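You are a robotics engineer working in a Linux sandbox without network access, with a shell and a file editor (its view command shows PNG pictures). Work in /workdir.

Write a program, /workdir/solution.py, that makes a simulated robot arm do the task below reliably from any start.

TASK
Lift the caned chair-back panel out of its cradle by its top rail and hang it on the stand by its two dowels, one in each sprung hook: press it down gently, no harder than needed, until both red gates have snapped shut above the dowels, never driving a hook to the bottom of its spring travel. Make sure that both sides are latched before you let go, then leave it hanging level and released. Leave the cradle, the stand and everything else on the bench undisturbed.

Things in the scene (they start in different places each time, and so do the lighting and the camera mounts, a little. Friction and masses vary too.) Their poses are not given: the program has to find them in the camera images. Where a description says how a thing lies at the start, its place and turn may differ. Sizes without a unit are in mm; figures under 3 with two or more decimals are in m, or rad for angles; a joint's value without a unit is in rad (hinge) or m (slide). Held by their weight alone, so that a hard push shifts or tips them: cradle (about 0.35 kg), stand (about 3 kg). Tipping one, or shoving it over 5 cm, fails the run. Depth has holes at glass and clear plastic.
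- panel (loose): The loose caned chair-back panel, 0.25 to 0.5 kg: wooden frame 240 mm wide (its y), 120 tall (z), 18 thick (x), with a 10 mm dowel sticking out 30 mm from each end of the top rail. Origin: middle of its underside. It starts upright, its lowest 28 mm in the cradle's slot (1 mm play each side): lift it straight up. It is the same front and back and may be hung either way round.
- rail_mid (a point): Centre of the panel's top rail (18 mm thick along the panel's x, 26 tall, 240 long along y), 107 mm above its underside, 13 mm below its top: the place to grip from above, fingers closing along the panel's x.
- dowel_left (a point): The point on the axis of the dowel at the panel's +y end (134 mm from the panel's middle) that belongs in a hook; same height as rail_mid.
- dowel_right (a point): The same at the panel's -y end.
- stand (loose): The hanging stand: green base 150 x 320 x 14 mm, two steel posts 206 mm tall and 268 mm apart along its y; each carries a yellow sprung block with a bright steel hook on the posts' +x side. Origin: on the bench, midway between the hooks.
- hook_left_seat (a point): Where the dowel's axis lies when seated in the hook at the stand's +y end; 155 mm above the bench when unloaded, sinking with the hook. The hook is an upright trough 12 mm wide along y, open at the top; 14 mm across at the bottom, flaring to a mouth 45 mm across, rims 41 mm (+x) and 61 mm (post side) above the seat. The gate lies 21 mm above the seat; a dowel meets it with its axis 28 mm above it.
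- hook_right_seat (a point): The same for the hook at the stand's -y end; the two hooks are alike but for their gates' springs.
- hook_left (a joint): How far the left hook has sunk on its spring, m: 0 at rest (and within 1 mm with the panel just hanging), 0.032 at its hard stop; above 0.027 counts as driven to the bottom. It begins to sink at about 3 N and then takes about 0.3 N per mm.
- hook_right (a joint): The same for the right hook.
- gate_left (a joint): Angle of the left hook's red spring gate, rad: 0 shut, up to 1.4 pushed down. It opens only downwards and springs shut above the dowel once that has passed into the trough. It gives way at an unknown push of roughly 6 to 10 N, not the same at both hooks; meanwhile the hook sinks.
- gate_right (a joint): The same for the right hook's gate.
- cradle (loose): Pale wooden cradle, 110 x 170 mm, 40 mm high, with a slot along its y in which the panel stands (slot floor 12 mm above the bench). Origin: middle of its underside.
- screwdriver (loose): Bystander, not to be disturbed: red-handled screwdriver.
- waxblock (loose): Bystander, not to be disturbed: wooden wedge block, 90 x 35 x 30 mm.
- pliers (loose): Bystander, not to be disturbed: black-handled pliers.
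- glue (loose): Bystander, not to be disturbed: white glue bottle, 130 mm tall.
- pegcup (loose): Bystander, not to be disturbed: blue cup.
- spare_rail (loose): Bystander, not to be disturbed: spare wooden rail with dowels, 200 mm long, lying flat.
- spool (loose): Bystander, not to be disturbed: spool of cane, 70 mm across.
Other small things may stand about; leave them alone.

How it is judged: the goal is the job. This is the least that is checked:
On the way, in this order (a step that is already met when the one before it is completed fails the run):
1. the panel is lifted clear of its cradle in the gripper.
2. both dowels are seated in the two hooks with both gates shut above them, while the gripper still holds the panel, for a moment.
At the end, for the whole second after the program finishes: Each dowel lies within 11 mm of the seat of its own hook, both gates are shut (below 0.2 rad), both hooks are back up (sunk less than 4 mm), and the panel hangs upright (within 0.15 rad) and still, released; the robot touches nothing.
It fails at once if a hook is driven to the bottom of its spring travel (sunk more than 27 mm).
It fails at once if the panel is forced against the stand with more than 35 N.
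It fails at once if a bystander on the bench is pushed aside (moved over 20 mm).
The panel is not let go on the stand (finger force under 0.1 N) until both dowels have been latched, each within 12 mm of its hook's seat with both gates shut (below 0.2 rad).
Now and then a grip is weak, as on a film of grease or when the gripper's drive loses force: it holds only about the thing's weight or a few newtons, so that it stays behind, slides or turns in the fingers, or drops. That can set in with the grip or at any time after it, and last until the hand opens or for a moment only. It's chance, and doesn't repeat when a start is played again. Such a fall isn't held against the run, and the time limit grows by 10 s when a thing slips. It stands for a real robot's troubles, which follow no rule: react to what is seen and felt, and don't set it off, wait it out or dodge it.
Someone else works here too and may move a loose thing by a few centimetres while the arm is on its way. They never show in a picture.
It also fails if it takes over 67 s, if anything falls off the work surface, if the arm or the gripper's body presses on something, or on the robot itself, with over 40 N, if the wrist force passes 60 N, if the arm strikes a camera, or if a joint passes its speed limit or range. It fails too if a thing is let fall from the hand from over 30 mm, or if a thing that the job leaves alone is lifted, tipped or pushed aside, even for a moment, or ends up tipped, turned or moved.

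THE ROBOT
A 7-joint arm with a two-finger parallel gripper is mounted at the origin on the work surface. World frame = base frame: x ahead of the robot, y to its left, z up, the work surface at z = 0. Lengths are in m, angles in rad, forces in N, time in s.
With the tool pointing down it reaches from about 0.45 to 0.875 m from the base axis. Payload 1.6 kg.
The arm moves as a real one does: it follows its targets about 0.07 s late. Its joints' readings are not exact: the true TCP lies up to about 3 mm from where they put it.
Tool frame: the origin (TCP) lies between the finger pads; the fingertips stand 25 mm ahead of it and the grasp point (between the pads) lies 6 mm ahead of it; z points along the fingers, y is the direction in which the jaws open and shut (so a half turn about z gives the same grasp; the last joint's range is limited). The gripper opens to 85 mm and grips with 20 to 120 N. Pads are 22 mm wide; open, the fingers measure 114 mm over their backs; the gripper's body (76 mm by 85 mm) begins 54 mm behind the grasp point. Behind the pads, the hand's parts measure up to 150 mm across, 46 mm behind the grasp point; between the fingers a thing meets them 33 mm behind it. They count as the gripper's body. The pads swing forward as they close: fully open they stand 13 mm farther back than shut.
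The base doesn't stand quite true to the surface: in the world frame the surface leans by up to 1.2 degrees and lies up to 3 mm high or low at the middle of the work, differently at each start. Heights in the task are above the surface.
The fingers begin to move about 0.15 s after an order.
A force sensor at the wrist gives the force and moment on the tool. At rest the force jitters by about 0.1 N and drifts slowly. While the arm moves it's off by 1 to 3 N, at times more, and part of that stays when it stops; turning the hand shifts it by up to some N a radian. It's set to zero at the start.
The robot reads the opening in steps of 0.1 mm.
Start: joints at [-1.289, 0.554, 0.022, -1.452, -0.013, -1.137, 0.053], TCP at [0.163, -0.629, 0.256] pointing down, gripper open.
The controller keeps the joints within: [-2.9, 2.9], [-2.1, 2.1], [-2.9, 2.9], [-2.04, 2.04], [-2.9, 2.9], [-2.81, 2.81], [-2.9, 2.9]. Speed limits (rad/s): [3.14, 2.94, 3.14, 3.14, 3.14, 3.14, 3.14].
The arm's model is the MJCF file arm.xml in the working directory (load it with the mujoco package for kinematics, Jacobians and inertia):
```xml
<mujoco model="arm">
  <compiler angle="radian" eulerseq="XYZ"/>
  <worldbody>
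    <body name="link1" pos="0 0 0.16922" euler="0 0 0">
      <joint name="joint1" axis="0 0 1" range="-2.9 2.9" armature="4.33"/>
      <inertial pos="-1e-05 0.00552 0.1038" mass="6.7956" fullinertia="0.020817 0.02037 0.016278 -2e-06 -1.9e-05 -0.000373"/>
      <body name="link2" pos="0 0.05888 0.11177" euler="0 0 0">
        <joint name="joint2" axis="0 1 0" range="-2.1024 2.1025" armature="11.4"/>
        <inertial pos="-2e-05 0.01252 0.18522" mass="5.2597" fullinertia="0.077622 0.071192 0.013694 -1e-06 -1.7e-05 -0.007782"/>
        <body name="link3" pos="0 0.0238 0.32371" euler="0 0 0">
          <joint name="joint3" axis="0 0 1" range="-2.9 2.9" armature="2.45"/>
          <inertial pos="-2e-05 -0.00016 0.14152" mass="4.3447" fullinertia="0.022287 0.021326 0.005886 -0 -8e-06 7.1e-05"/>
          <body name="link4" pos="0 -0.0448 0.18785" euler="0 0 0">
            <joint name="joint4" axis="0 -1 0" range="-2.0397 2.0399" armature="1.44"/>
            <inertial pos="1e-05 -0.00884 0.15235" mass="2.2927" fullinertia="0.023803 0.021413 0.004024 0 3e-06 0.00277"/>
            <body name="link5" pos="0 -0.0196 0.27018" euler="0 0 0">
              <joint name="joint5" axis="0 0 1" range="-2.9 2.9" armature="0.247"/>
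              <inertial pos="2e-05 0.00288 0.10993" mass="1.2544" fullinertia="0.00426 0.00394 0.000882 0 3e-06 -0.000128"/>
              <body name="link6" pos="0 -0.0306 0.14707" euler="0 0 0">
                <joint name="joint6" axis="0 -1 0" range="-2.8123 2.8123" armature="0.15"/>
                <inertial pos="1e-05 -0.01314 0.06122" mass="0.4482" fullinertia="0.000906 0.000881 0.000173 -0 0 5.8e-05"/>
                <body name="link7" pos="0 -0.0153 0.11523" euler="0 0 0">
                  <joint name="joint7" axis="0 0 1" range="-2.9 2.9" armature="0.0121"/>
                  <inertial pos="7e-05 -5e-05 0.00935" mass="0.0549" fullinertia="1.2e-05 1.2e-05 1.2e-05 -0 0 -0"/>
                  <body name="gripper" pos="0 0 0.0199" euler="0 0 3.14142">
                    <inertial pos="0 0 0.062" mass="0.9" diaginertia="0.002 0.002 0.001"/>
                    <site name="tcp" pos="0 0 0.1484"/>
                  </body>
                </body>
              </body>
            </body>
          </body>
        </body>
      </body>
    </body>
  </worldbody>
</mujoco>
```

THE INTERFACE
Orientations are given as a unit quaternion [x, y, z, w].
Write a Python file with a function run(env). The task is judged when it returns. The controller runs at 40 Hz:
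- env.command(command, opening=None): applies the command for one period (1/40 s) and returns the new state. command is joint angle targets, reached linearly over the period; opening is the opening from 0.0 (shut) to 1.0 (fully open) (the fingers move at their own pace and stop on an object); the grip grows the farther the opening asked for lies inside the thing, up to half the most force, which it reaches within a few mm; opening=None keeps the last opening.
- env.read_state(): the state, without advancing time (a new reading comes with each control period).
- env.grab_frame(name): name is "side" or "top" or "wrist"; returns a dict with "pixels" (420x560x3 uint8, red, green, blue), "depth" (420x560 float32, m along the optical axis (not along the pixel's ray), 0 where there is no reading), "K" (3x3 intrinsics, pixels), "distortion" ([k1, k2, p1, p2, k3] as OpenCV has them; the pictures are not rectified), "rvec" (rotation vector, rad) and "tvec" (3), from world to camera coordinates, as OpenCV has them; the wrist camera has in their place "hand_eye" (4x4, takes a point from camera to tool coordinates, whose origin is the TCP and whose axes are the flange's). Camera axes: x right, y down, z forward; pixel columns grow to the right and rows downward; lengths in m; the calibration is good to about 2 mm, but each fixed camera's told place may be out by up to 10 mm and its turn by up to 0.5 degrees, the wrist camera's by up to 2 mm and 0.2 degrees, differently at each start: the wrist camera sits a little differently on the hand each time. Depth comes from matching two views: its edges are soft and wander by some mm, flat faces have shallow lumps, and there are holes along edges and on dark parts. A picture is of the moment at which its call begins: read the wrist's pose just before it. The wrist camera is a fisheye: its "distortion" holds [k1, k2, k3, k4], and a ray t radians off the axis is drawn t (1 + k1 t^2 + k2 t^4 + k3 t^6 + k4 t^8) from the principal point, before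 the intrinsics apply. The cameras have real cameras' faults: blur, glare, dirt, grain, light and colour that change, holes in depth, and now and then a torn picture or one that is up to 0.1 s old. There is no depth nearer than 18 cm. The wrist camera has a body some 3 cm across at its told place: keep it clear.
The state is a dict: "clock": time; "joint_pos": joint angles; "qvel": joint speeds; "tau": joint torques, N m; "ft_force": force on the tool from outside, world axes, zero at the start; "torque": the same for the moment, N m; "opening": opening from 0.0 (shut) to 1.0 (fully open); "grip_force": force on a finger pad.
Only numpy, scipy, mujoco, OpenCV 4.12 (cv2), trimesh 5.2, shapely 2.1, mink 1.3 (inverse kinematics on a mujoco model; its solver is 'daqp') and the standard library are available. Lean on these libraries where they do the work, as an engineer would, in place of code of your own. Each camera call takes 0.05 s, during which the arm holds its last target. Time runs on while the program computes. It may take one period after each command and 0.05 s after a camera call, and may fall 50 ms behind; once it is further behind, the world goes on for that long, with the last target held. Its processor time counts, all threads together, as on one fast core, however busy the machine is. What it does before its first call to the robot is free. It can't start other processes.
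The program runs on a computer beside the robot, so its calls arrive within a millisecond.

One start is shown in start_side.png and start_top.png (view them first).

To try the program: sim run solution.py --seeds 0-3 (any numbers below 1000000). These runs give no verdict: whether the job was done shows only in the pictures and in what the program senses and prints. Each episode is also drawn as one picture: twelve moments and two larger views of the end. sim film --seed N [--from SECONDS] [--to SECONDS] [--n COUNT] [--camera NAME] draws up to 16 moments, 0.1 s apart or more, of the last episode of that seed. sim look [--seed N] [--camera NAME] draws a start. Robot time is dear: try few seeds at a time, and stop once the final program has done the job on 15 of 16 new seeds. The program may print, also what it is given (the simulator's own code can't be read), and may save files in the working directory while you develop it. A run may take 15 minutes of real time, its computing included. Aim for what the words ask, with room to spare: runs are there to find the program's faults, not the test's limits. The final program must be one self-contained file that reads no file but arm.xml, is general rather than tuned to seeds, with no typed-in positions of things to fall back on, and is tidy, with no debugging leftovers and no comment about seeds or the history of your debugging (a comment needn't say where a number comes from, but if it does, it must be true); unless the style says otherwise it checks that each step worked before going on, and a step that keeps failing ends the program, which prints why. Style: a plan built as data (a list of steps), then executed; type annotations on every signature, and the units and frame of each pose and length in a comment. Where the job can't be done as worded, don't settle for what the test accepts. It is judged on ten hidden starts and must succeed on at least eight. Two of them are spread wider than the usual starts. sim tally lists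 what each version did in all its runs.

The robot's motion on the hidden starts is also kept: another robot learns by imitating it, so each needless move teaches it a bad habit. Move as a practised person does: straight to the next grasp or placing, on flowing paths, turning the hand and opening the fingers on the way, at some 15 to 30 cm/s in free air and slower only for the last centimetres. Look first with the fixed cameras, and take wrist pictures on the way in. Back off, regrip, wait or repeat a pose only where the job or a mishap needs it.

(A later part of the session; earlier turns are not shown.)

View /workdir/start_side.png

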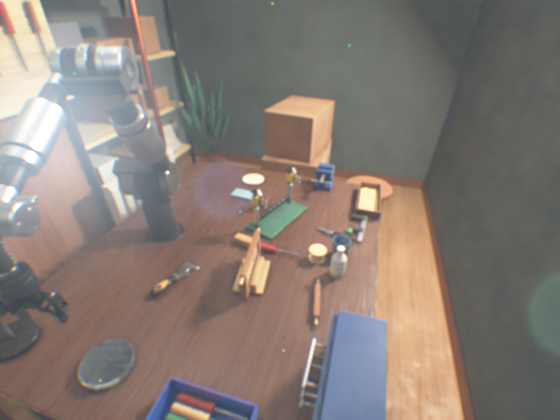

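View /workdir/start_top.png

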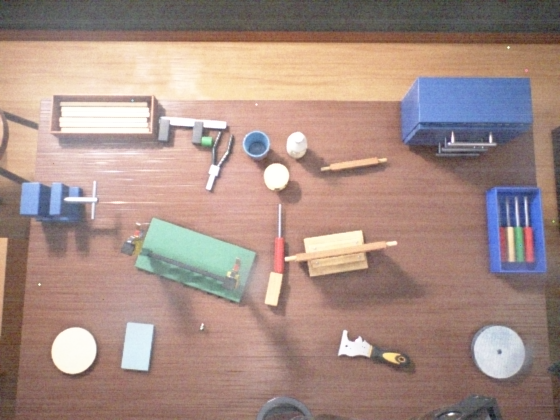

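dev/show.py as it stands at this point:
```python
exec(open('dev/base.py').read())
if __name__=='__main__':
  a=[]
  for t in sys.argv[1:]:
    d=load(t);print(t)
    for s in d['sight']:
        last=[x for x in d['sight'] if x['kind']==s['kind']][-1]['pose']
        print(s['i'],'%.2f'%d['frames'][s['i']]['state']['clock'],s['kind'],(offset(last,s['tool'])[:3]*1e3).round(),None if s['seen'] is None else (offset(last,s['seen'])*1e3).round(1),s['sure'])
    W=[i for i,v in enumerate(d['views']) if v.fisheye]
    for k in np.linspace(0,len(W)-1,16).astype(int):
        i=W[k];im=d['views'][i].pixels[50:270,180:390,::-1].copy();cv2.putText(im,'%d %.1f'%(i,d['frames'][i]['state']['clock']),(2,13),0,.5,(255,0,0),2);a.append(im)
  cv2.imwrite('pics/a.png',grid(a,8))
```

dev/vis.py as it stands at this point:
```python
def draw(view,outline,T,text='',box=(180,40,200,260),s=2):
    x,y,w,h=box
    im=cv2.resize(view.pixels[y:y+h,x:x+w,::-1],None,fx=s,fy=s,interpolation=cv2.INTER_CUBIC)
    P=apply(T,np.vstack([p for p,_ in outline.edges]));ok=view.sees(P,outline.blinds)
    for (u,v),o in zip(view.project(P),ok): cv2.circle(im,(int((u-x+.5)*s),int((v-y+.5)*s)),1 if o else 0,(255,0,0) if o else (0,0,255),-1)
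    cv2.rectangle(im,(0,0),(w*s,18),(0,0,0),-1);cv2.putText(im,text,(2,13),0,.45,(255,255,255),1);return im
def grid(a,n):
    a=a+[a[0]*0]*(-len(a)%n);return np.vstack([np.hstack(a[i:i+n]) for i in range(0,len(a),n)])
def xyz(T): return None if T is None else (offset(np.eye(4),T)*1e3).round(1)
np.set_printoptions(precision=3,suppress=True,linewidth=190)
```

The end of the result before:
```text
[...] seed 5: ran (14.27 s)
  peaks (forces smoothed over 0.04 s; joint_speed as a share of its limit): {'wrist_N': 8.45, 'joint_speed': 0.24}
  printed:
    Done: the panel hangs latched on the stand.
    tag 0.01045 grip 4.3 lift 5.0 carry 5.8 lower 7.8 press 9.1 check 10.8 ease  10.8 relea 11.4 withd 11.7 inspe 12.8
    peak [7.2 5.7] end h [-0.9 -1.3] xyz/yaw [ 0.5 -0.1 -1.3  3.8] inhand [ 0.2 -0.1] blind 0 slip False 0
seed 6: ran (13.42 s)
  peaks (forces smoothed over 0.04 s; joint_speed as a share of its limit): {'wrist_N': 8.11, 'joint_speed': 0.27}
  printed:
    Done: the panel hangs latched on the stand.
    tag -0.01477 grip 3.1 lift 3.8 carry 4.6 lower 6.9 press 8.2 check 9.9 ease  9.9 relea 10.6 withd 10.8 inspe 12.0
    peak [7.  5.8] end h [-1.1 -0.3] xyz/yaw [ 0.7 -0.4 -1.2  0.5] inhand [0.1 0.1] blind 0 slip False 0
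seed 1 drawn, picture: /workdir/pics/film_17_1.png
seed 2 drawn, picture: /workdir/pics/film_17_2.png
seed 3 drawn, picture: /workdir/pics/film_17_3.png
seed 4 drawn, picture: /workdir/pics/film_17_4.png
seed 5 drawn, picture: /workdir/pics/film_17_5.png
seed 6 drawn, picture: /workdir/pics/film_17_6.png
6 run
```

```bash
cd /workdir; cat > dev/t5.py <<'E'
exec(open('dev/base.py').read())
a=[]
for t in sys.argv[1:]:
    d=load(t);print(t)
    k=[n for n,s in enumerate(d['slide']) if s[2]!=0];k=k[0] if k else len(d['slide'])-5
    for n,(i,r,s,g) in enumerate(d['slide']):
        v=d['views'][i];N=v.tool@np.linalg.inv(g);o=[]
        for c in(0,.008,-.008):
            T,q=fit_outline(v,PANEL_OUTLINE,N@pose((0,0,c)),UPWARDS);o.append('%5.1f/%.2f'%(offset(N,T)[2]*1e3,q))
        print(i,'%.2f'%d['frames'][i]['state']['clock'],r,round(s*1e3,1),o,round(d['frames'][i]['state']['grip_force']))
        if k-2<=n<k+3:a.append(draw(v,PANEL_OUTLINE,N@pose((0,0,s)),str(i),(250,55,85,190),4))
cv2.imwrite('pics/a.png',grid(a,5))
E
python dev/t5.py 0.03023 -0.01047
```

View /workdir/pics/a.png

View /workdir/pics/film_17_3.png

```text
0.03023
7 5.80 True 0.0 [' -0.0/0.66', '  0.0/0.69', ' -0.0/0.62'] 59
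8 6.08 True 0.0 [' -0.2/0.55', ' -0.2/0.62', ' -0.2/0.55'] 59
9 8.62 True 0.0 [' -0.4/0.62', '  1.7/0.69', ' -0.6/0.60'] 59
10 8.90 True 0.0 ['  0.4/0.75', '  1.8/0.69', '  0.3/0.72'] 59
11 9.18 True 0.0 ['  1.1/0.62', '  2.1/0.96', '  0.4/0.79'] 59
Traceback (most recent call last):
  File "/workdir/dev/t5.py", line 11, in <module>
    if k-2<=n<k+3:a.append(draw(v,PANEL_OUTLINE,N@pose((0,0,s)),str(i),(250,55,85,190),4))
                           ~~~~^^^^^^^^^^^^^^^^^^^^^^^^^^^^^^^^^^^^^^^^^^^^^^^^^^^^^^^^^^
  File "<string>", line 4, in draw
AttributeError: 'Outline' object has no attribute 'edges'
```

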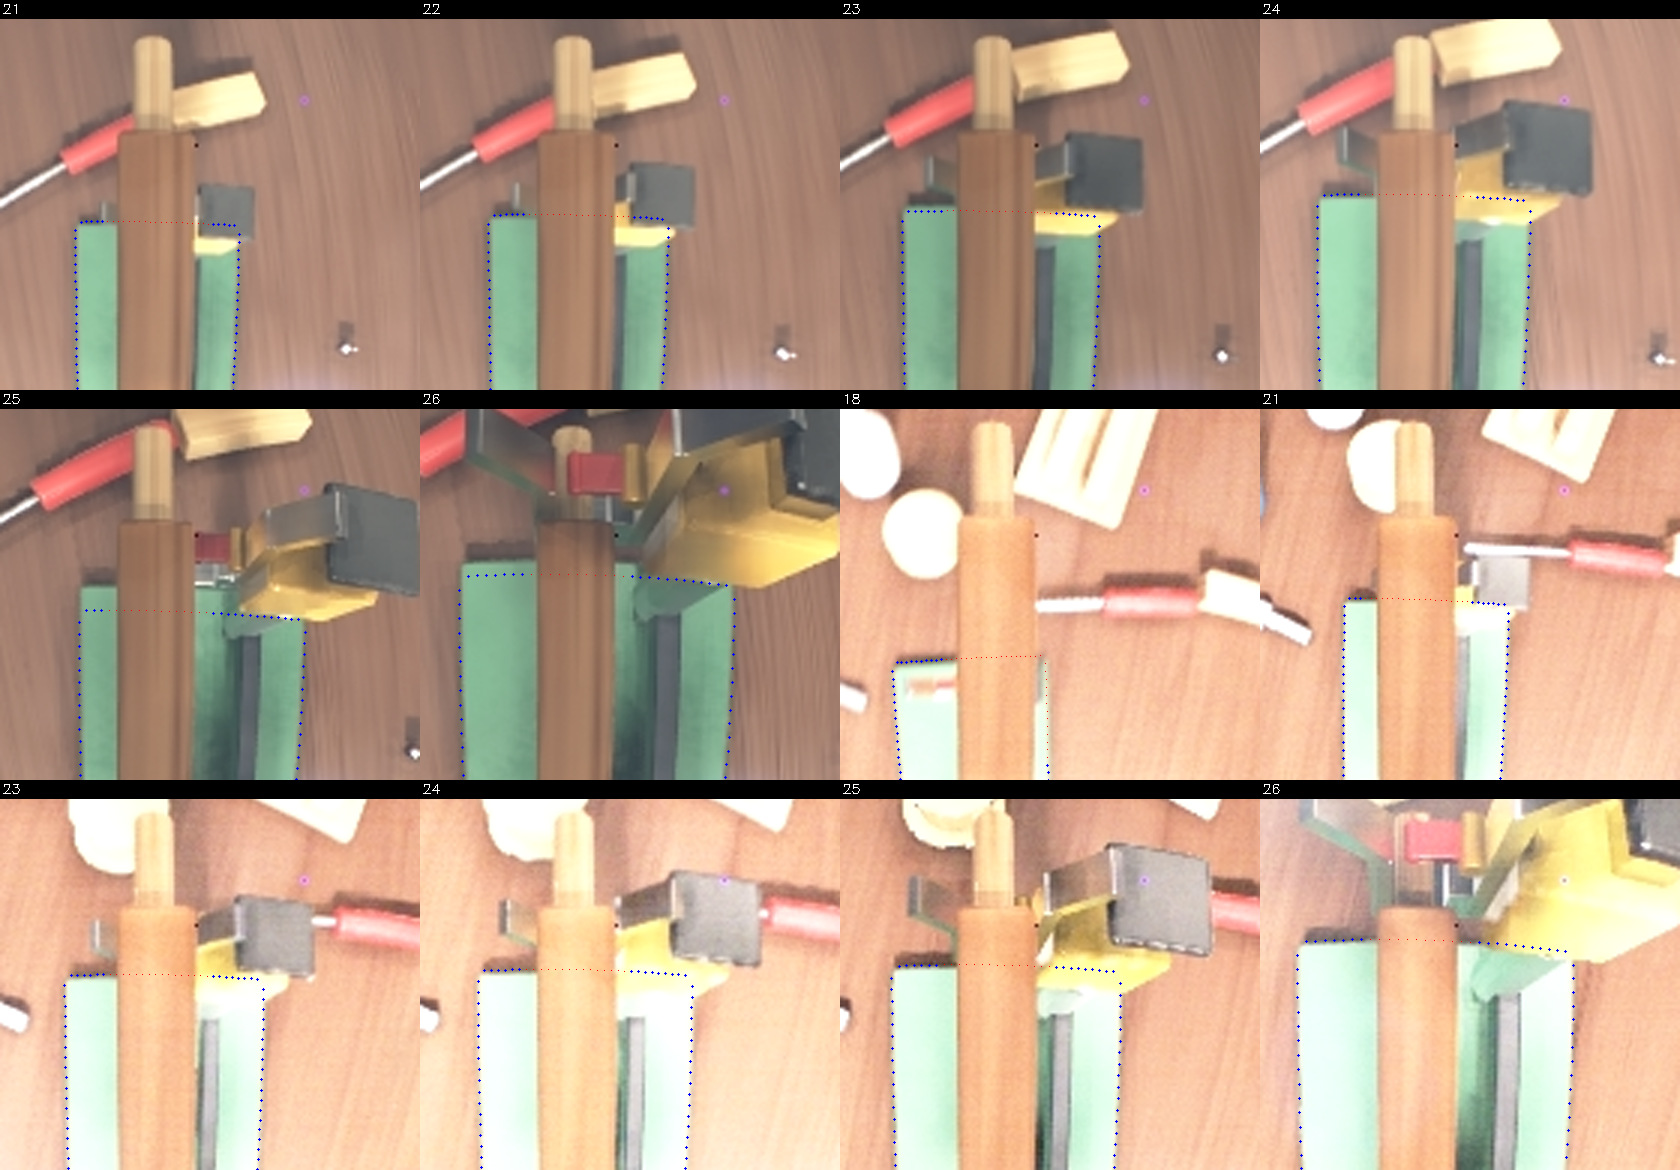

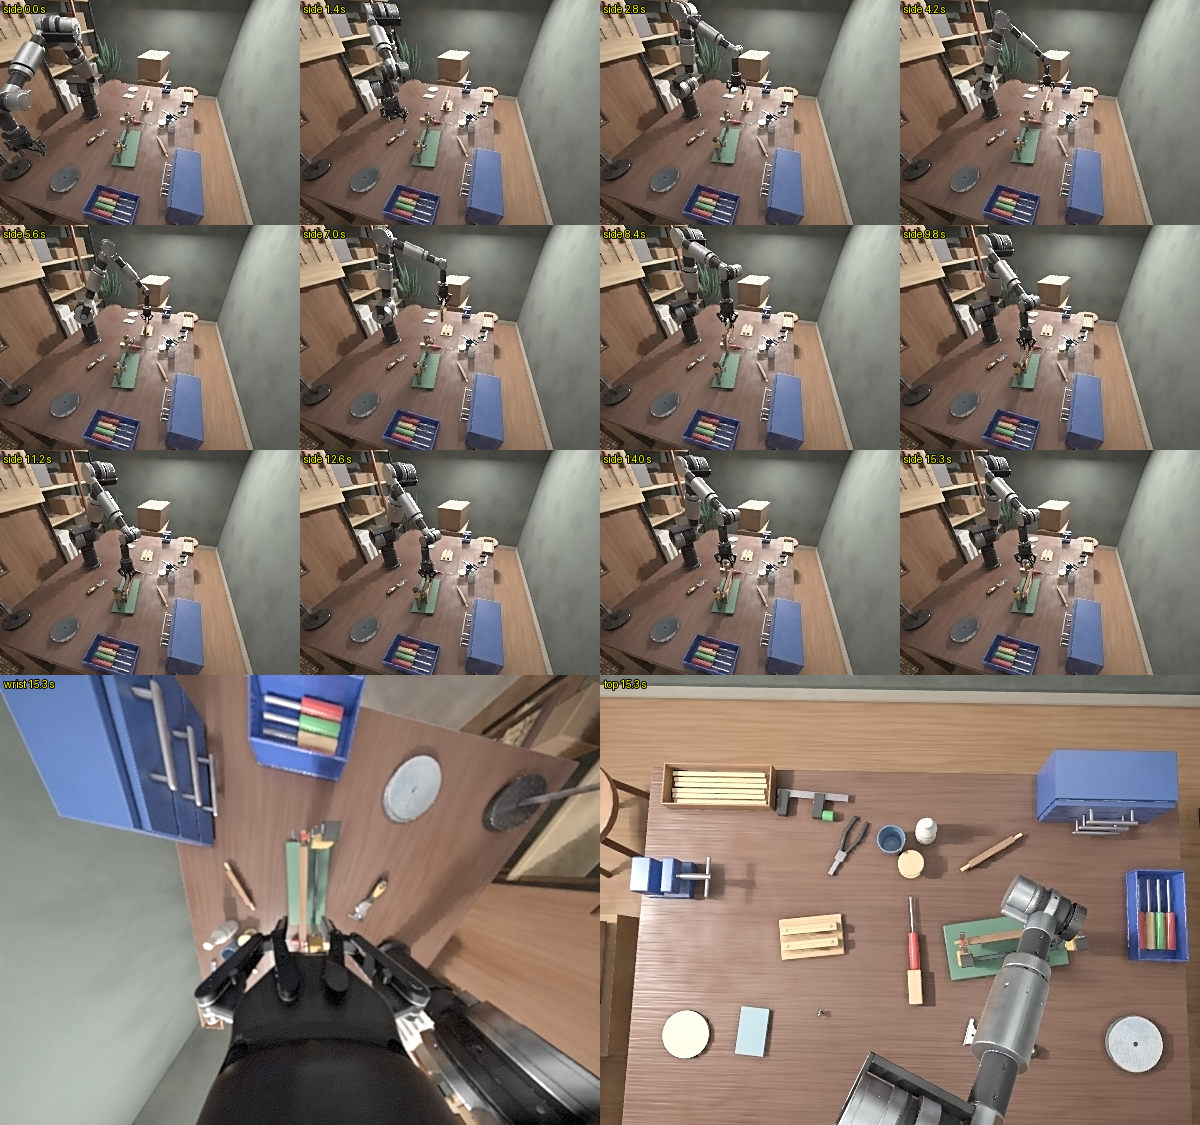

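```bash
cd /workdir; sed -i 's/\[p for p,_ in outline.edges\]/[p.points for p in outline.faces]/' dev/vis.py; python dev/t5.py 0.03023 -0.01047
```

View /workdir/pics/a.png

```text
0.03023
7 5.80 True 0.0 [' -0.0/0.66', '  0.0/0.69', ' -0.0/0.62'] 59
8 6.08 True 0.0 [' -0.2/0.55', ' -0.2/0.62', ' -0.2/0.55'] 59
9 8.62 True 0.0 [' -0.4/0.62', '  1.7/0.69', ' -0.6/0.60'] 59
10 8.90 True 0.0 ['  0.4/0.75', '  1.8/0.69', '  0.3/0.72'] 59
11 9.18 True 0.0 ['  1.1/0.62', '  2.1/0.96', '  0.4/0.79'] 59
12 9.45 True 0.0 [' -2.3/0.69', '  5.7/0.38', ' -2.2/0.81'] 61
13 9.72 True 6.5 [' -2.5/0.56', '  5.5/0.62', ' -2.6/0.56'] 61
14 10.00 True -1.4 [' -2.5/0.56', '  0.6/0.94', ' -2.5/0.56'] 61
15 10.28 True -1.4 [' -2.3/0.56', '  0.4/0.81', ' -2.2/0.62'] 61
16 10.72 True -0.6 [' -3.2/0.71', '  0.8/0.44', ' -3.2/0.62'] 62
17 11.18 True -0.1 [' -1.7/0.62', '  0.0/0.88', ' -1.8/0.72'] 63
18 11.62 True 0.2 [' -2.7/0.79', '  0.3/0.75', ' -2.9/0.74'] 62
19 12.07 True -8.0 [' -4.5/0.50', '  1.0/0.75', ' -7.4/0.44'] 63
20 12.20 True -8.7 [' -4.7/0.56', '  0.5/0.69', ' -7.9/0.38'] 63
-0.01047
7 3.85 True 0.0 [' -0.1/0.88', ' -0.2/0.81', ' -0.1/0.88'] 59
8 4.12 True 0.0 [' -0.2/0.84', ' -0.2/0.85', ' -0.1/0.81'] 59
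9 6.58 True 0.0 [' -0.5/0.79', ' -0.4/0.78', ' -0.5/0.79'] 59
10 6.85 True 0.0 [' -0.0/0.80', '  0.3/0.78', ' -0.2/0.81'] 59
11 7.12 True 0.0 ['  0.3/0.88', '  0.3/0.87', '  0.3/0.86'] 59
12 7.40 True 0.0 [' -0.1/0.88', '  9.1/0.44', ' -0.2/0.88'] 59
13 7.67 True 0.0 [' -0.7/0.88', ' -0.5/0.88', ' -0.7/0.88'] 58
14 7.95 True 0.0 [' -3.7/0.69', '  6.3/0.44', ' -3.7/0.69'] 64
15 9.32 True -6.1 [' -4.3/0.50', '  5.1/0.12', ' -4.3/0.44'] 64
16 9.45 True -6.4 [' -4.4/0.44', '  5.2/0.31', ' -4.8/0.44'] 64
17 9.57 True -4.8 [' -4.9/0.38', '  4.9/0.19', ' -4.3/0.56'] 64
18 9.85 True -3.7 [' -4.4/0.44', '  7.1/0.52', ' -6.0/0.50'] 64
19 10.12 True -3.7 [' -3.7/0.69', '  6.8/0.62', ' -4.1/0.56'] 64
20 10.57 True -3.8 [' -3.6/0.88', '  2.8/0.25', ' -3.8/0.88'] 64
21 11.03 True -3.6 [' -3.6/0.88', '  2.2/0.38', ' -3.6/0.88'] 65
22 11.47 True -3.0 [' -3.0/0.81', '  4.0/0.38', ' -3.0/0.81'] 66
23 11.93 True -2.8 [' -4.4/0.69', '  5.2/0.44', ' -4.4/0.62'] 66
24 12.28 True -3.4 [' -3.4/0.81', '  2.4/0.25', ' -3.4/0.81'] 66
```

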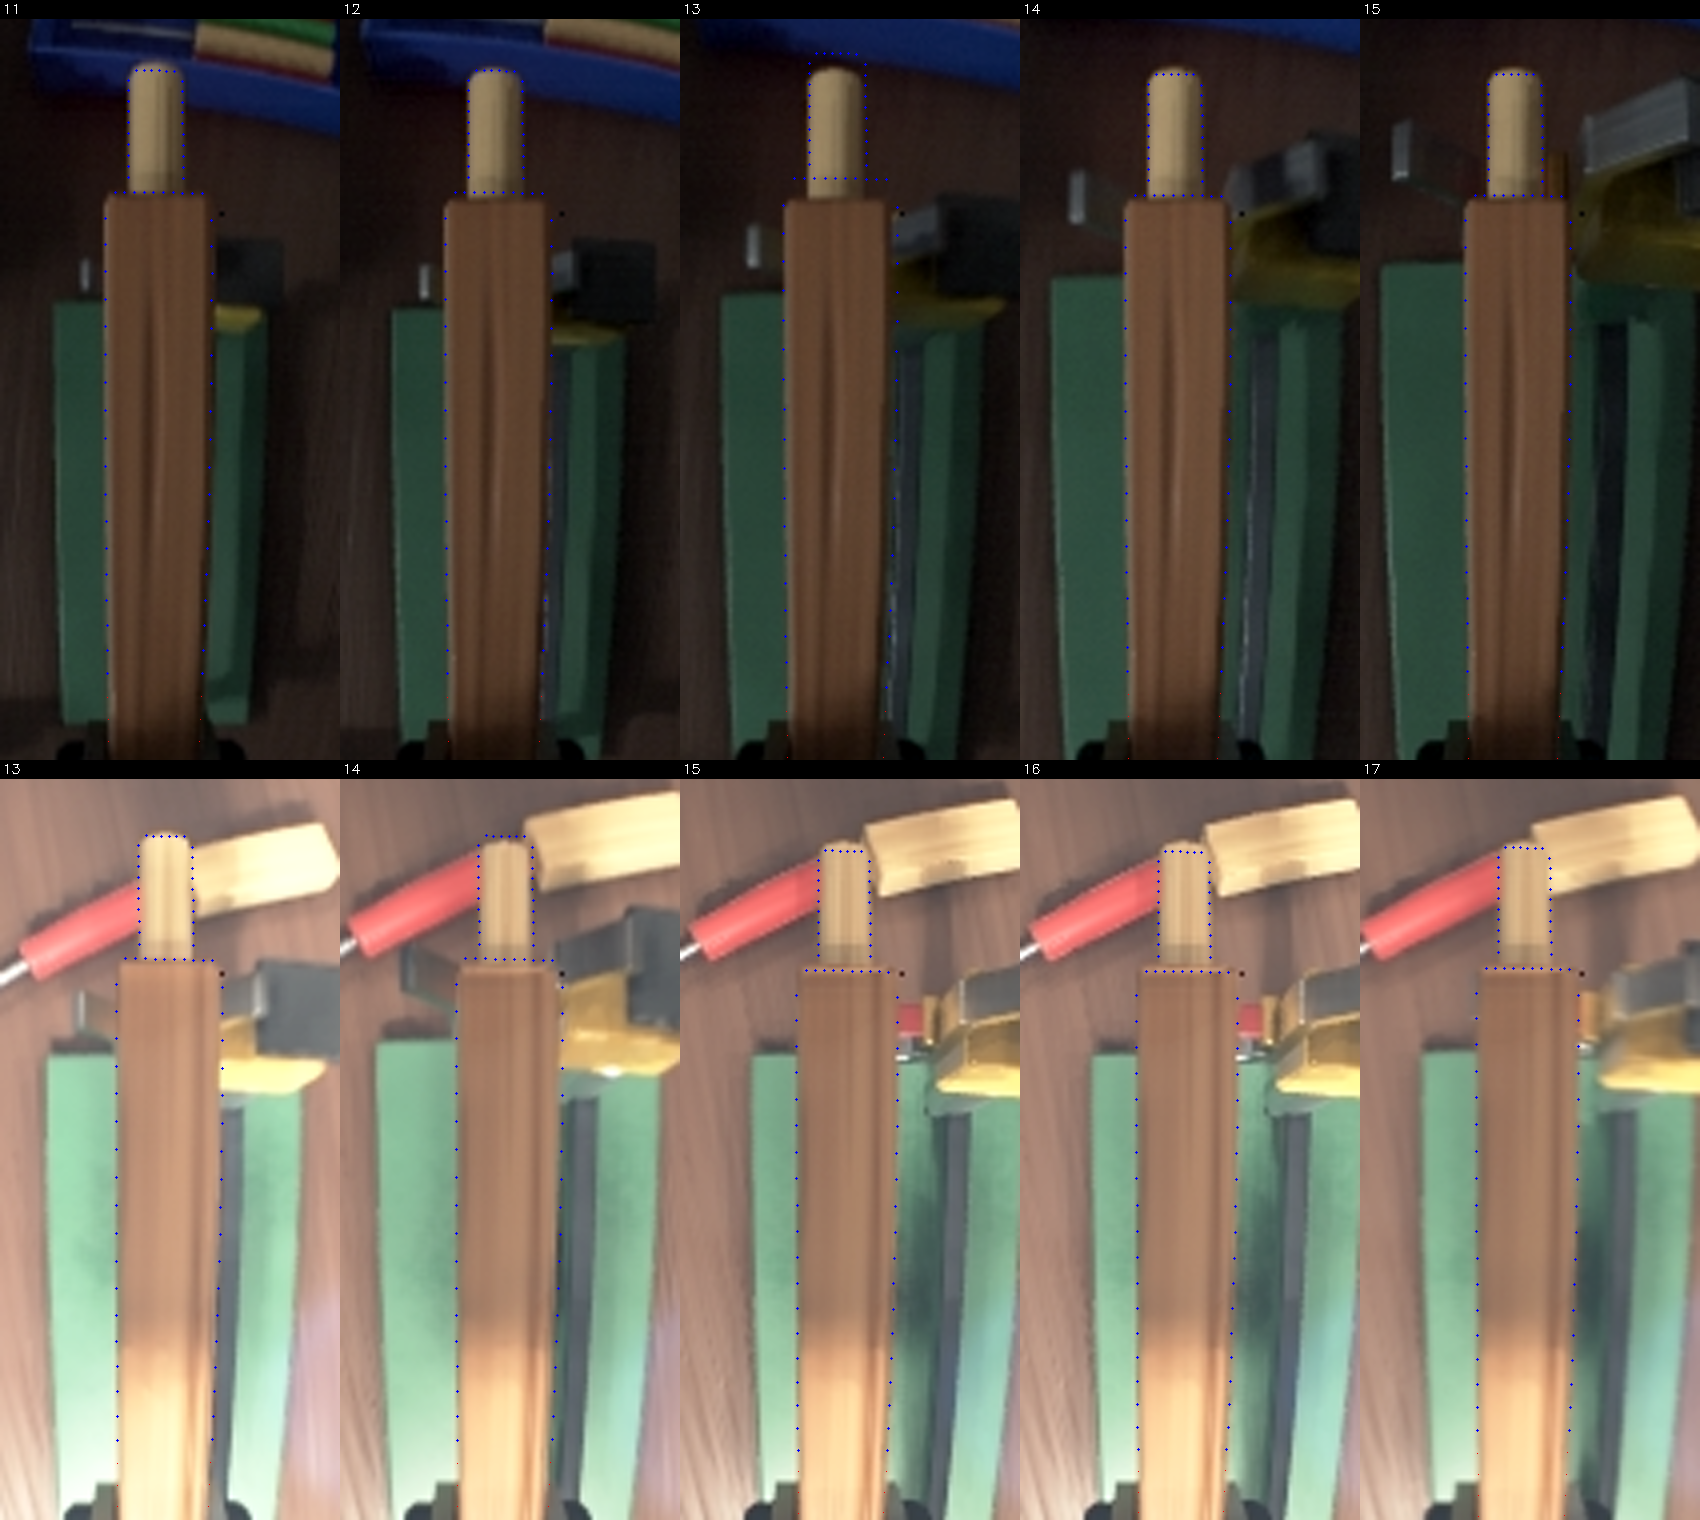

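```bash
cd /workdir; cat > dev/lg.py <<'E'
exec(open('dev/base.py').read())
d=load(sys.argv[1]);a,b=map(float,sys.argv[2:4]);n=int(sys.argv[4]) if len(sys.argv)>4 else 1
S=d['sight'][-1]['pose']
for l in [l for l in d['log'] if a<=l['clock']<=b][::n]: print('%.3f'%l['clock'],(offset(S,fk(l['joint_pos']))[:3]*1e3).round(1),l['ft_force'].round(1),l['torque'].round(2),'%.1f %.1f'%(l['opening']*85,l['grip_force']))
E
python dev/lg.py 0.03023 8.8 9.7; echo; python dev/lg.py -0.01047 7.4 8.6; python dev/show.py 0.03023 -0.01047 0.01428 0.01045
python - <<'E'
import pickle,glob,numpy as np
for f in glob.glob('data/run*'):
    d=pickle.load(open(f,'rb'));g=[l['grip_force'] for l in d['log'] if l['grip_force']>5];print(f,np.round(g[::16]).astype(int))
E
```

```text
8.800 [-21.1  70.4 365.5] [-0.7  0.5 -4.4] [0.13 0.07 0.01] 17.3 59.2
8.825 [-19.3  64.7 365. ] [-0.5 -0.4 -4.2] [ 0.03  0.06 -0.01] 17.3 59.2
8.850 [-17.3  58.7 364.3] [-0.4 -0.4 -3.9] [ 0.05  0.04 -0.01] 17.3 59.2
8.875 [-15.2  52.6 363.4] [-0.5 -0.4 -4. ] [-0.02  0.01  0.  ] 17.3 59.2
8.900 [-13.   46.5 362.2] [-0.9 -0.4 -5.1] [ 0.01  0.01 -0.01] 17.3 59.2
8.975 [ -7.   28.5 357.5] [ 1.3 -4.5 -4.6] [-0.52 -0.27 -0.01] 17.3 59.2
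9.000 [ -6.   24.9 355.6] [-0.5  0.5 -5.3] [0.11 0.04 0.01] 17.3 59.2
9.025 [ -5.2  21.2 353.8] [ 0.1 -0.1 -5.3] [ 0.07 -0.05  0.  ] 17.3 59.2
9.050 [ -4.5  17.4 352.3] [ 0.9 -1.1 -4.8] [-0.13 -0.07  0.  ] 17.3 59.2
9.075 [ -4.   14.  350.8] [-0.2 -0.5 -4.6] [ 0.01 -0.03  0.01] 17.3 59.2
9.100 [ -3.5  10.7 349.2] [-0.3 -1.2 -4.3] [-0.12 -0.01 -0.01] 17.3 59.2
9.125 [ -3.    7.9 347.6] [-0.2 -0.6 -3.9] [-0.08 -0.03 -0.02] 17.3 59.2
9.150 [ -2.6   5.4 345.8] [ 0.3 -0.7 -3.7] [-0.08 -0.06  0.  ] 17.3 59.2
9.175 [ -2.3   3.3 343.8] [ 0.  -0.7 -3.9] [-0.1  -0.01  0.01] 17.3 59.2
9.250 [ -1.4  -0.9 336.7] [ 0.6 -0.7 -4.7] [-0.08 -0.06 -0.03] 17.3 56.7
9.275 [ -1.4  -1.2 334.5] [-0.8 -0.1 -2.7] [-0.04  0.09  0.  ] 17.3 53.9
9.300 [ -1.2  -1.5 331.6] [ 0.3 -0.  -3. ] [-0.03 -0.01 -0.01] 17.3 51.3
9.325 [ -1.1  -1.6 328.2] [ 0.1 -0.8 -3.7] [-0.1  -0.07 -0.  ] 17.1 61.1
9.350 [ -1.1  -1.4 324.6] [-0.2 -0.4 -4.1] [ 0.02 -0.04 -0.01] 17.1 61.1
9.375 [ -1.3  -1.3 320.8] [-0.7 -0.8 -4.2] [-0.    0.01  0.01] 17.1 61.1
9.400 [ -1.4  -1.1 316.8] [-0.6  0.2 -4.8] [0.01 0.02 0.01] 17.1 61.1
9.425 [ -1.5  -1.  312.9] [-0.4  0.4 -4.4] [ 0.03  0.01 -0.  ] 17.1 61.1
9.450 [ -1.5  -0.9 308.9] [-1.   0.5 -4. ] [-0.    0.06 -0.02] 17.1 61.1
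9.525 [ -1.7  -0.7 296.2] [-1.  -0.  -6.4] [ 0.01  0.03 -0.01] 17.1 61.1
9.550 [ -1.9  -0.6 292.9] [-0.9  0.8 -2.7] [0.08 0.15 0.01] 17.1 61.2
9.575 [ -1.6  -0.7 289.3] [-0.3  0.8 -3.2] [ 0.04  0.04 -0.01] 17.1 61.2
9.600 [ -1.3  -0.9 285.3] [-0.1  0.1 -3.6] [-0.04 -0.07 -0.01] 17.1 61.2
9.625 [ -1.2  -0.9 281.2] [ 0.1 -0.7 -4. ] [-0.01 -0.07  0.01] 17.1 61.2
9.650 [ -1.3  -0.8 277.1] [ 0.2 -0.6 -4.4] [-0.01 -0.04  0.  ] 17.1 61.2
9.675 [ -1.5  -0.7 273. ] [ 0.1 -0.1 -4.8] [ 0.02 -0.01 -0.  ] 17.1 61.2
9.700 [ -1.6  -0.5 269. ] [ 0.  -0.1 -4.2] [ 0.02 -0.01 -0.  ] 17.1 61.2

7.400 [ 17.9  -7.8 309.8] [-0.7 -0.5 -3.5] [-0.03  0.07  0.01] 17.2 58.7
7.475 [ 17.8  -7.9 297. ] [-0.3 -0.7 -5.3] [0.   0.03 0.01] 17.2 58.7
7.500 [ 17.6  -8.1 293.8] [-0.6 -1.  -2.5] [-0.11  0.12  0.  ] 17.2 58.7
7.525 [ 17.8  -7.9 290.2] [ 0.2 -0.1 -2.8] [0.01 0.03 0.  ] 17.2 58.7
7.550 [ 18.1  -7.6 286.2] [ 0.6 -0.2 -3.1] [ 0.03 -0.05  0.01] 17.2 58.7
7.575 [ 18.2  -7.5 282.2] [ 0.7 -0.2 -3.4] [ 0.04 -0.06 -0.01] 17.2 58.7
7.600 [ 18.1  -7.5 278. ] [ 0.3 -0.4 -3.4] [ 0.01 -0.01 -0.  ] 17.2 58.7
7.625 [ 18.   -7.6 274. ] [-0.1 -0.5 -3.8] [-0.01 -0.01 -0.01] 17.2 58.7
7.650 [ 18.   -7.6 270. ] [-0.3 -0.7 -3.9] [-0.01  0.03 -0.  ] 17.2 58.7
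7.675 [ 17.9  -7.6 266. ] [-0.2 -0.7 -3.5] [-0.    0.08  0.04] 17.2 58.5
7.750 [ 17.8  -7.7 254.2] [-0.3 -0.4 -5.2] [-0.01  0.01 -0.  ] 17.4 43.1
7.775 [ 17.6  -7.8 251.4] [-1.2 -0.3 -2.5] [-0.04  0.11  0.  ] 17.5 33.8
7.800 [ 17.7  -7.6 248.2] [-0.6 -0.2 -3.7] [-0.01 -0.    0.  ] 17.0 63.9
7.825 [ 17.9  -7.4 245. ] [-0.4 -0.6 -3.3] [ 0.04 -0.04  0.01] 17.0 63.9
7.850 [ 18.1  -7.3 241.7] [-0.5 -0.8 -4.1] [ 0.01 -0.03 -0.  ] 17.0 63.9
7.875 [ 18.   -7.3 238.5] [-0.3 -0.6 -3.8] [ 0.02 -0.02  0.01] 17.0 63.9
7.900 [ 18.   -7.3 235.3] [-0.9 -0.8 -3.9] [-0.01  0.    0.  ] 17.0 63.9
7.925 [ 17.9  -7.3 232.3] [-0.5 -0.4 -3.8] [-0.    0.02  0.02] 17.0 63.9
7.950 [ 17.9  -7.3 229.3] [-0.9 -0.6 -3.8] [-0.02  0.04  0.  ] 17.0 63.9
8.025 [ 17.7  -7.2 220.7] [-0.3 -0.2 -4.8] [0.01 0.01 0.01] 17.0 63.9
8.050 [ 17.5  -7.3 218.7] [-0.6 -0.4 -3. ] [-0.07  0.07  0.  ] 17.0 63.9
8.075 [ 17.6  -7.2 216.5] [-0.7 -0.1 -3.2] [0.   0.04 0.  ] 17.0 63.9
8.100 [ 17.8  -7.  214.4] [ 0.4 -0.3 -2.9] [ 0.02 -0.03  0.01] 17.0 63.9
8.125 [ 17.9  -6.8 212.2] [ 0.3  0.1 -3.4] [ 0.03 -0.03  0.01] 17.0 63.9
8.150 [ 17.9  -6.8 210.1] [ 0.2 -0.6 -3.8] [ 0.   -0.03  0.01] 17.0 63.9
8.175 [ 17.9  -6.8 208.1] [-0.8  0.7 -1.9] [ 0.    0.13 -0.08] 17.0 64.2
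8.200 [ 17.7  -6.9 206.3] [-2.6 -0.2  5.3] [-0.03  0.45 -0.19] 17.0 65.3
8.225 [ 17.6  -6.8 204.7] [-4.1 -0.7  6. ] [ 0.01  0.63 -0.22] 17.0 65.4
8.250 [ 17.6  -6.8 203.1] [-4.5 -1.5  8.1] [-0.21  0.76 -0.26] 17.0 65.6
8.275 [ 17.5  -6.7 201.4] [-4.3 -1.2  7. ] [-0.1   0.68 -0.26] 17.0 65.7
8.300 [ 17.5  -6.7 200.2] [-4.2 -0.   6.8] [ 0.06  0.68 -0.29] 17.0 65.7
8.325 [ 17.4  -6.8 199.4] [-4.1  0.1  6.1] [ 0.14  0.69 -0.32] 17.0 65.6
8.350 [ 17.4  -6.8 199.1] [-4.1  0.1  6. ] [ 0.12  0.7  -0.33] 17.0 65.5
8.375 [ 17.3  -6.8 199.1] [-4.7 -0.3  6.3] [ 0.04  0.78 -0.35] 17.0 65.5
8.400 [ 17.3  -6.7 199.2] [-3.4  0.2  5.4] [ 0.11  0.6  -0.37] 17.0 65.5
8.425 [ 17.2  -6.8 199.6] [-3.2  0.6  4.6] [ 0.23  0.57 -0.3 ] 17.0 65.4
8.450 [ 17.1  -6.9 200.3] [-3.   0.8  3. ] [ 0.29  0.56 -0.3 ] 17.0 65.1
8.475 [ 16.9  -7.  201.3] [-2.8  0.6  1.8] [ 0.28  0.54 -0.24] 17.0 64.9
8.500 [ 16.8  -7.1 202.8] [-2.8  0.5 -0.1] [ 0.26  0.51 -0.19] 17.0 64.7
8.525 [ 16.7  -7.2 204.6] [-2.2  0.4 -1.5] [ 0.2   0.43 -0.19] 17.0 64.5
8.550 [ 16.6  -7.2 206.7] [-1.9  0.3 -3.1] [ 0.1   0.37 -0.18] 17.0 64.3
8.575 [ 16.8  -7.1 209.1] [ 0.1 -0.8 -5. ] [-0.04 -0.02  0.03] 17.0 63.9
8.600 [ 17.   -6.9 211.7] [ 0.3 -0.2 -4.6] [ 0.04 -0.02  0.02] 17.0 63.9
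0.03023
1 3.60 sight_panel [-20. -76. 277.] [ 0.7  0.2 -0.1 -0.  -0.4  3. ] False
2 3.88 sight_panel [ -7. -19. 253.] [0. 0. 0. 0. 0. 0.] True
3 4.15 sight_panel [  0.   1. 207.] [ 0.3  2.4 -5.6 -0.1  0.3  0.1] True
4 4.42 sight_panel [  0.   0. 165.] [ 0.  0.  0.  0.  0. -0.] True
5 4.70 sight_panel [  0.   0. 133.] [ 0.  0.  0.  0.  0. -0.] True
9 8.62 sight_stand [-27. 105. 369.] [ 0.8 -1.2 -1.3 -0.4 -0.1  0.4] False
10 8.90 sight_stand [-13.  46. 362.] [ 0.5 -2.1 -1.4 -0.   0.3  2. ] True
11 9.18 sight_stand [ -2.   3. 344.] [ 1.7 -8.8 -6.5 -1.  -1.4 -2.4] True
12 9.45 sight_stand [ -1.  -1. 309.] [ 0.1 -0.3 -0.7 -0.4  0.   0.7] True
13 9.72 sight_stand [ -2.  -0. 265.] [ 0.1 -0.  -0.4  0.2  0.3 -1.7] True
14 10.00 sight_stand [ -2.   0. 226.] [ 0.   0.2 -0.  -0.2 -0.1 -1.5] True
15 10.28 sight_stand [ -2.   1. 201.] [-0.1  0.   0.2  0.1 -0.   0.7] True
-0.01047
1 1.57 sight_panel [-43. -77. 290.] [-0.7 -0.9  0.1 -0.6 -0.1 -4.3] False
2 1.85 sight_panel [-12. -23. 269.] [-0.1  0.9  0.  -0.3 -0.1 -1.9] True
3 2.12 sight_panel [ -0.   0. 220.] [ 0.  -0.6 -0.   0.2  0.1  1.3] True
4 2.40 sight_panel [  0.   1. 174.] [ 0.  0.  0. -0.  0.  0.] True
5 2.67 sight_panel [  0.   1. 140.] [ 0.  0.  0. -0.  0.  0.] True
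9 6.58 sight_stand [  33. -102.  374.] [ 18.  -10.7   0.3  -1.1  -1.1  -0.8] False
10 6.85 sight_stand [ 24. -51. 365.] [17.7 -7.9  0.4 -0.1 -0.4  5.7] True
11 7.12 sight_stand [ 18. -13. 347.] [17.7 -6.9  0.3 -0.5 -0.8  3.8] True
12 7.40 sight_stand [ 18.  -8. 310.] [17.6 -7.   0.2 -1.  -0.2  8.5] True
13 7.67 sight_stand [ 18.  -8. 266.] [17.8 -6.4  0.1 -0.3 -0.3  2.1] True
14 7.95 sight_stand [ 18.  -7. 229.] [17.7 -6.2 -0.1 -0.6 -0.1  4.1] True
15 9.32 sight_stand [ 17.  -6. 239.] [-0.2 -0.4 -0.1 -0.6 -0.4  6.8] False
16 9.45 sight_stand [ 17.  -6. 239.] [-0.3 -0.4 -0.1 -0.3 -0.2  6.7] True
17 9.57 sight_stand [ 12.  -5. 240.] [-0.1 -0.4  0.  -0.1 -0.1  0.6] True
18 9.85 sight_stand [ -0.   0. 242.] [-0.2 -0.3  0.  -0.4 -0.2  4. ] True
19 10.12 sight_stand [ -1.  -1. 212.] [ 0.1  0.2  0.   0.2  0.1 -2.4] True
0.01428
1 3.08 sight_panel [ -0. -92. 263.] [ 0.4 -1.8  0.3 -0.5 -0.2  0.1] False
2 3.35 sight_panel [ -1. -31. 249.] [ 0.1  0.1  0.2 -0.  -0.1  2. ] True
3 3.62 sight_panel [  1.  -0. 214.] [-0.1 -0.1 -0.1  0.   0.1 -1.3] True
4 3.90 sight_panel [  0.   0. 169.] [ 0.  0.  0.  0. -0. -0.] True
5 4.17 sight_panel [  0.   0. 136.] [ 0.  0.  0.  0.  0. -0.] True
9 7.83 sight_stand [ -3.  94. 358.] [-0.  -3.2  0.8  0.8 -0.1  9. ] False
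10 8.10 sight_stand [ -3.  40. 358.] [-0.  -1.7  1.   0.7  0.4  5.3] True
11 8.38 sight_stand [ -1.   2. 348.] [-0.7 -7.4 -5.1 -0.6 -0.1  6.4] True
12 8.65 sight_stand [ -1.  -1. 311.] [-0.4 -0.2 -4.6  0.4  0.5  7.7] True
13 8.93 sight_stand [ -0.  -1. 267.] [-0.2 -0.2  0.3  0.1 -0.   3.7] True
14 9.20 sight_stand [ -1.  -0. 230.] [ 0.   0.2  0.   0.1 -0.1  0.2] True
15 9.47 sight_stand [ -1.   0. 205.] [ 0.   0.1 -0.2 -0.1  0.  -1.2] True
0.01045
1 3.05 sight_panel [  5. -89. 269.] [ 0.3 -1.2  0.  -0.1 -0.2  4.6] False
2 3.33 sight_panel [  2. -29. 251.] [ 0.  0.  0.  0.  0. -0.] True
3 3.60 sight_panel [  1.  -0. 212.] [-0.2  2.  -6.3 -0.6  0.7 -9.4] True
4 3.88 sight_panel [  0.   1. 168.] [0. 0. 0. 0. 0. 0.] True
5 4.15 sight_panel [  0.   0. 135.] [ 0.  0.  0. -0.  0.  0.] True
9 7.45 sight_stand [-80.  60. 364.] [-0.3 -1.9 -0.1  0.4 -0.   8. ] False
10 7.72 sight_stand [-35.  25. 361.] [ 0.3 -1.8 -0.1 -1.   0.1  9.1] True
11 8.00 sight_stand [ -3.   0. 346.] [-0.1 -0.6  0.1  0.2  0.4  4.9] True
12 8.28 sight_stand [  0.  -2. 310.] [-0.1 -0.2  0.1  0.2 -0.2  3.3] True
13 8.55 sight_stand [ -0.  -1. 266.] [-0.1 -0.2  0.  -0.2  0.1  1.8] True
14 8.82 sight_stand [ -0.  -1. 229.] [ 0.   0.1 -0.   0.  -0.  -0.6] True
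15 9.10 sight_stand [  0.  -0. 204.] [-0.2 -0.1 -5.   0.3  0.2 -0.7] True
data/run_0.01045.pkl [58 59 59 59 59 59 59 59 59 59 59 60 60 59 60]
data/run_0.00365.pkl [58 58 59 59 59 59 59 59 59 59 59 59 59 59 60 60 60 60 60 60 59 59 61 61]
data/run_0.01428.pkl [59 59 59 59 59 59 59 59 59 59 59 59 60 61 60 60 60]
data/run_0.00755.pkl [59 59 59 59 59 59 59 59 59 59 59 59 59 60 60 60 60]
data/run_-0.01047.pkl [59 59 59 59 59 59 59 59 59 59 64 66 64 64 64 64 64 65 66 66 66 64 64 64
 64 63 64 64]
data/run_-0.01477.pkl [59 59 59 59 59 59 59 59 59 59 59 59 60 60 60 60]
data/run_0.03023.pkl [60 59 59 59 59 59 59 59 59 61 61 61 62 63 62 63 63 62 61 61 61 61 61 61
 62]
```

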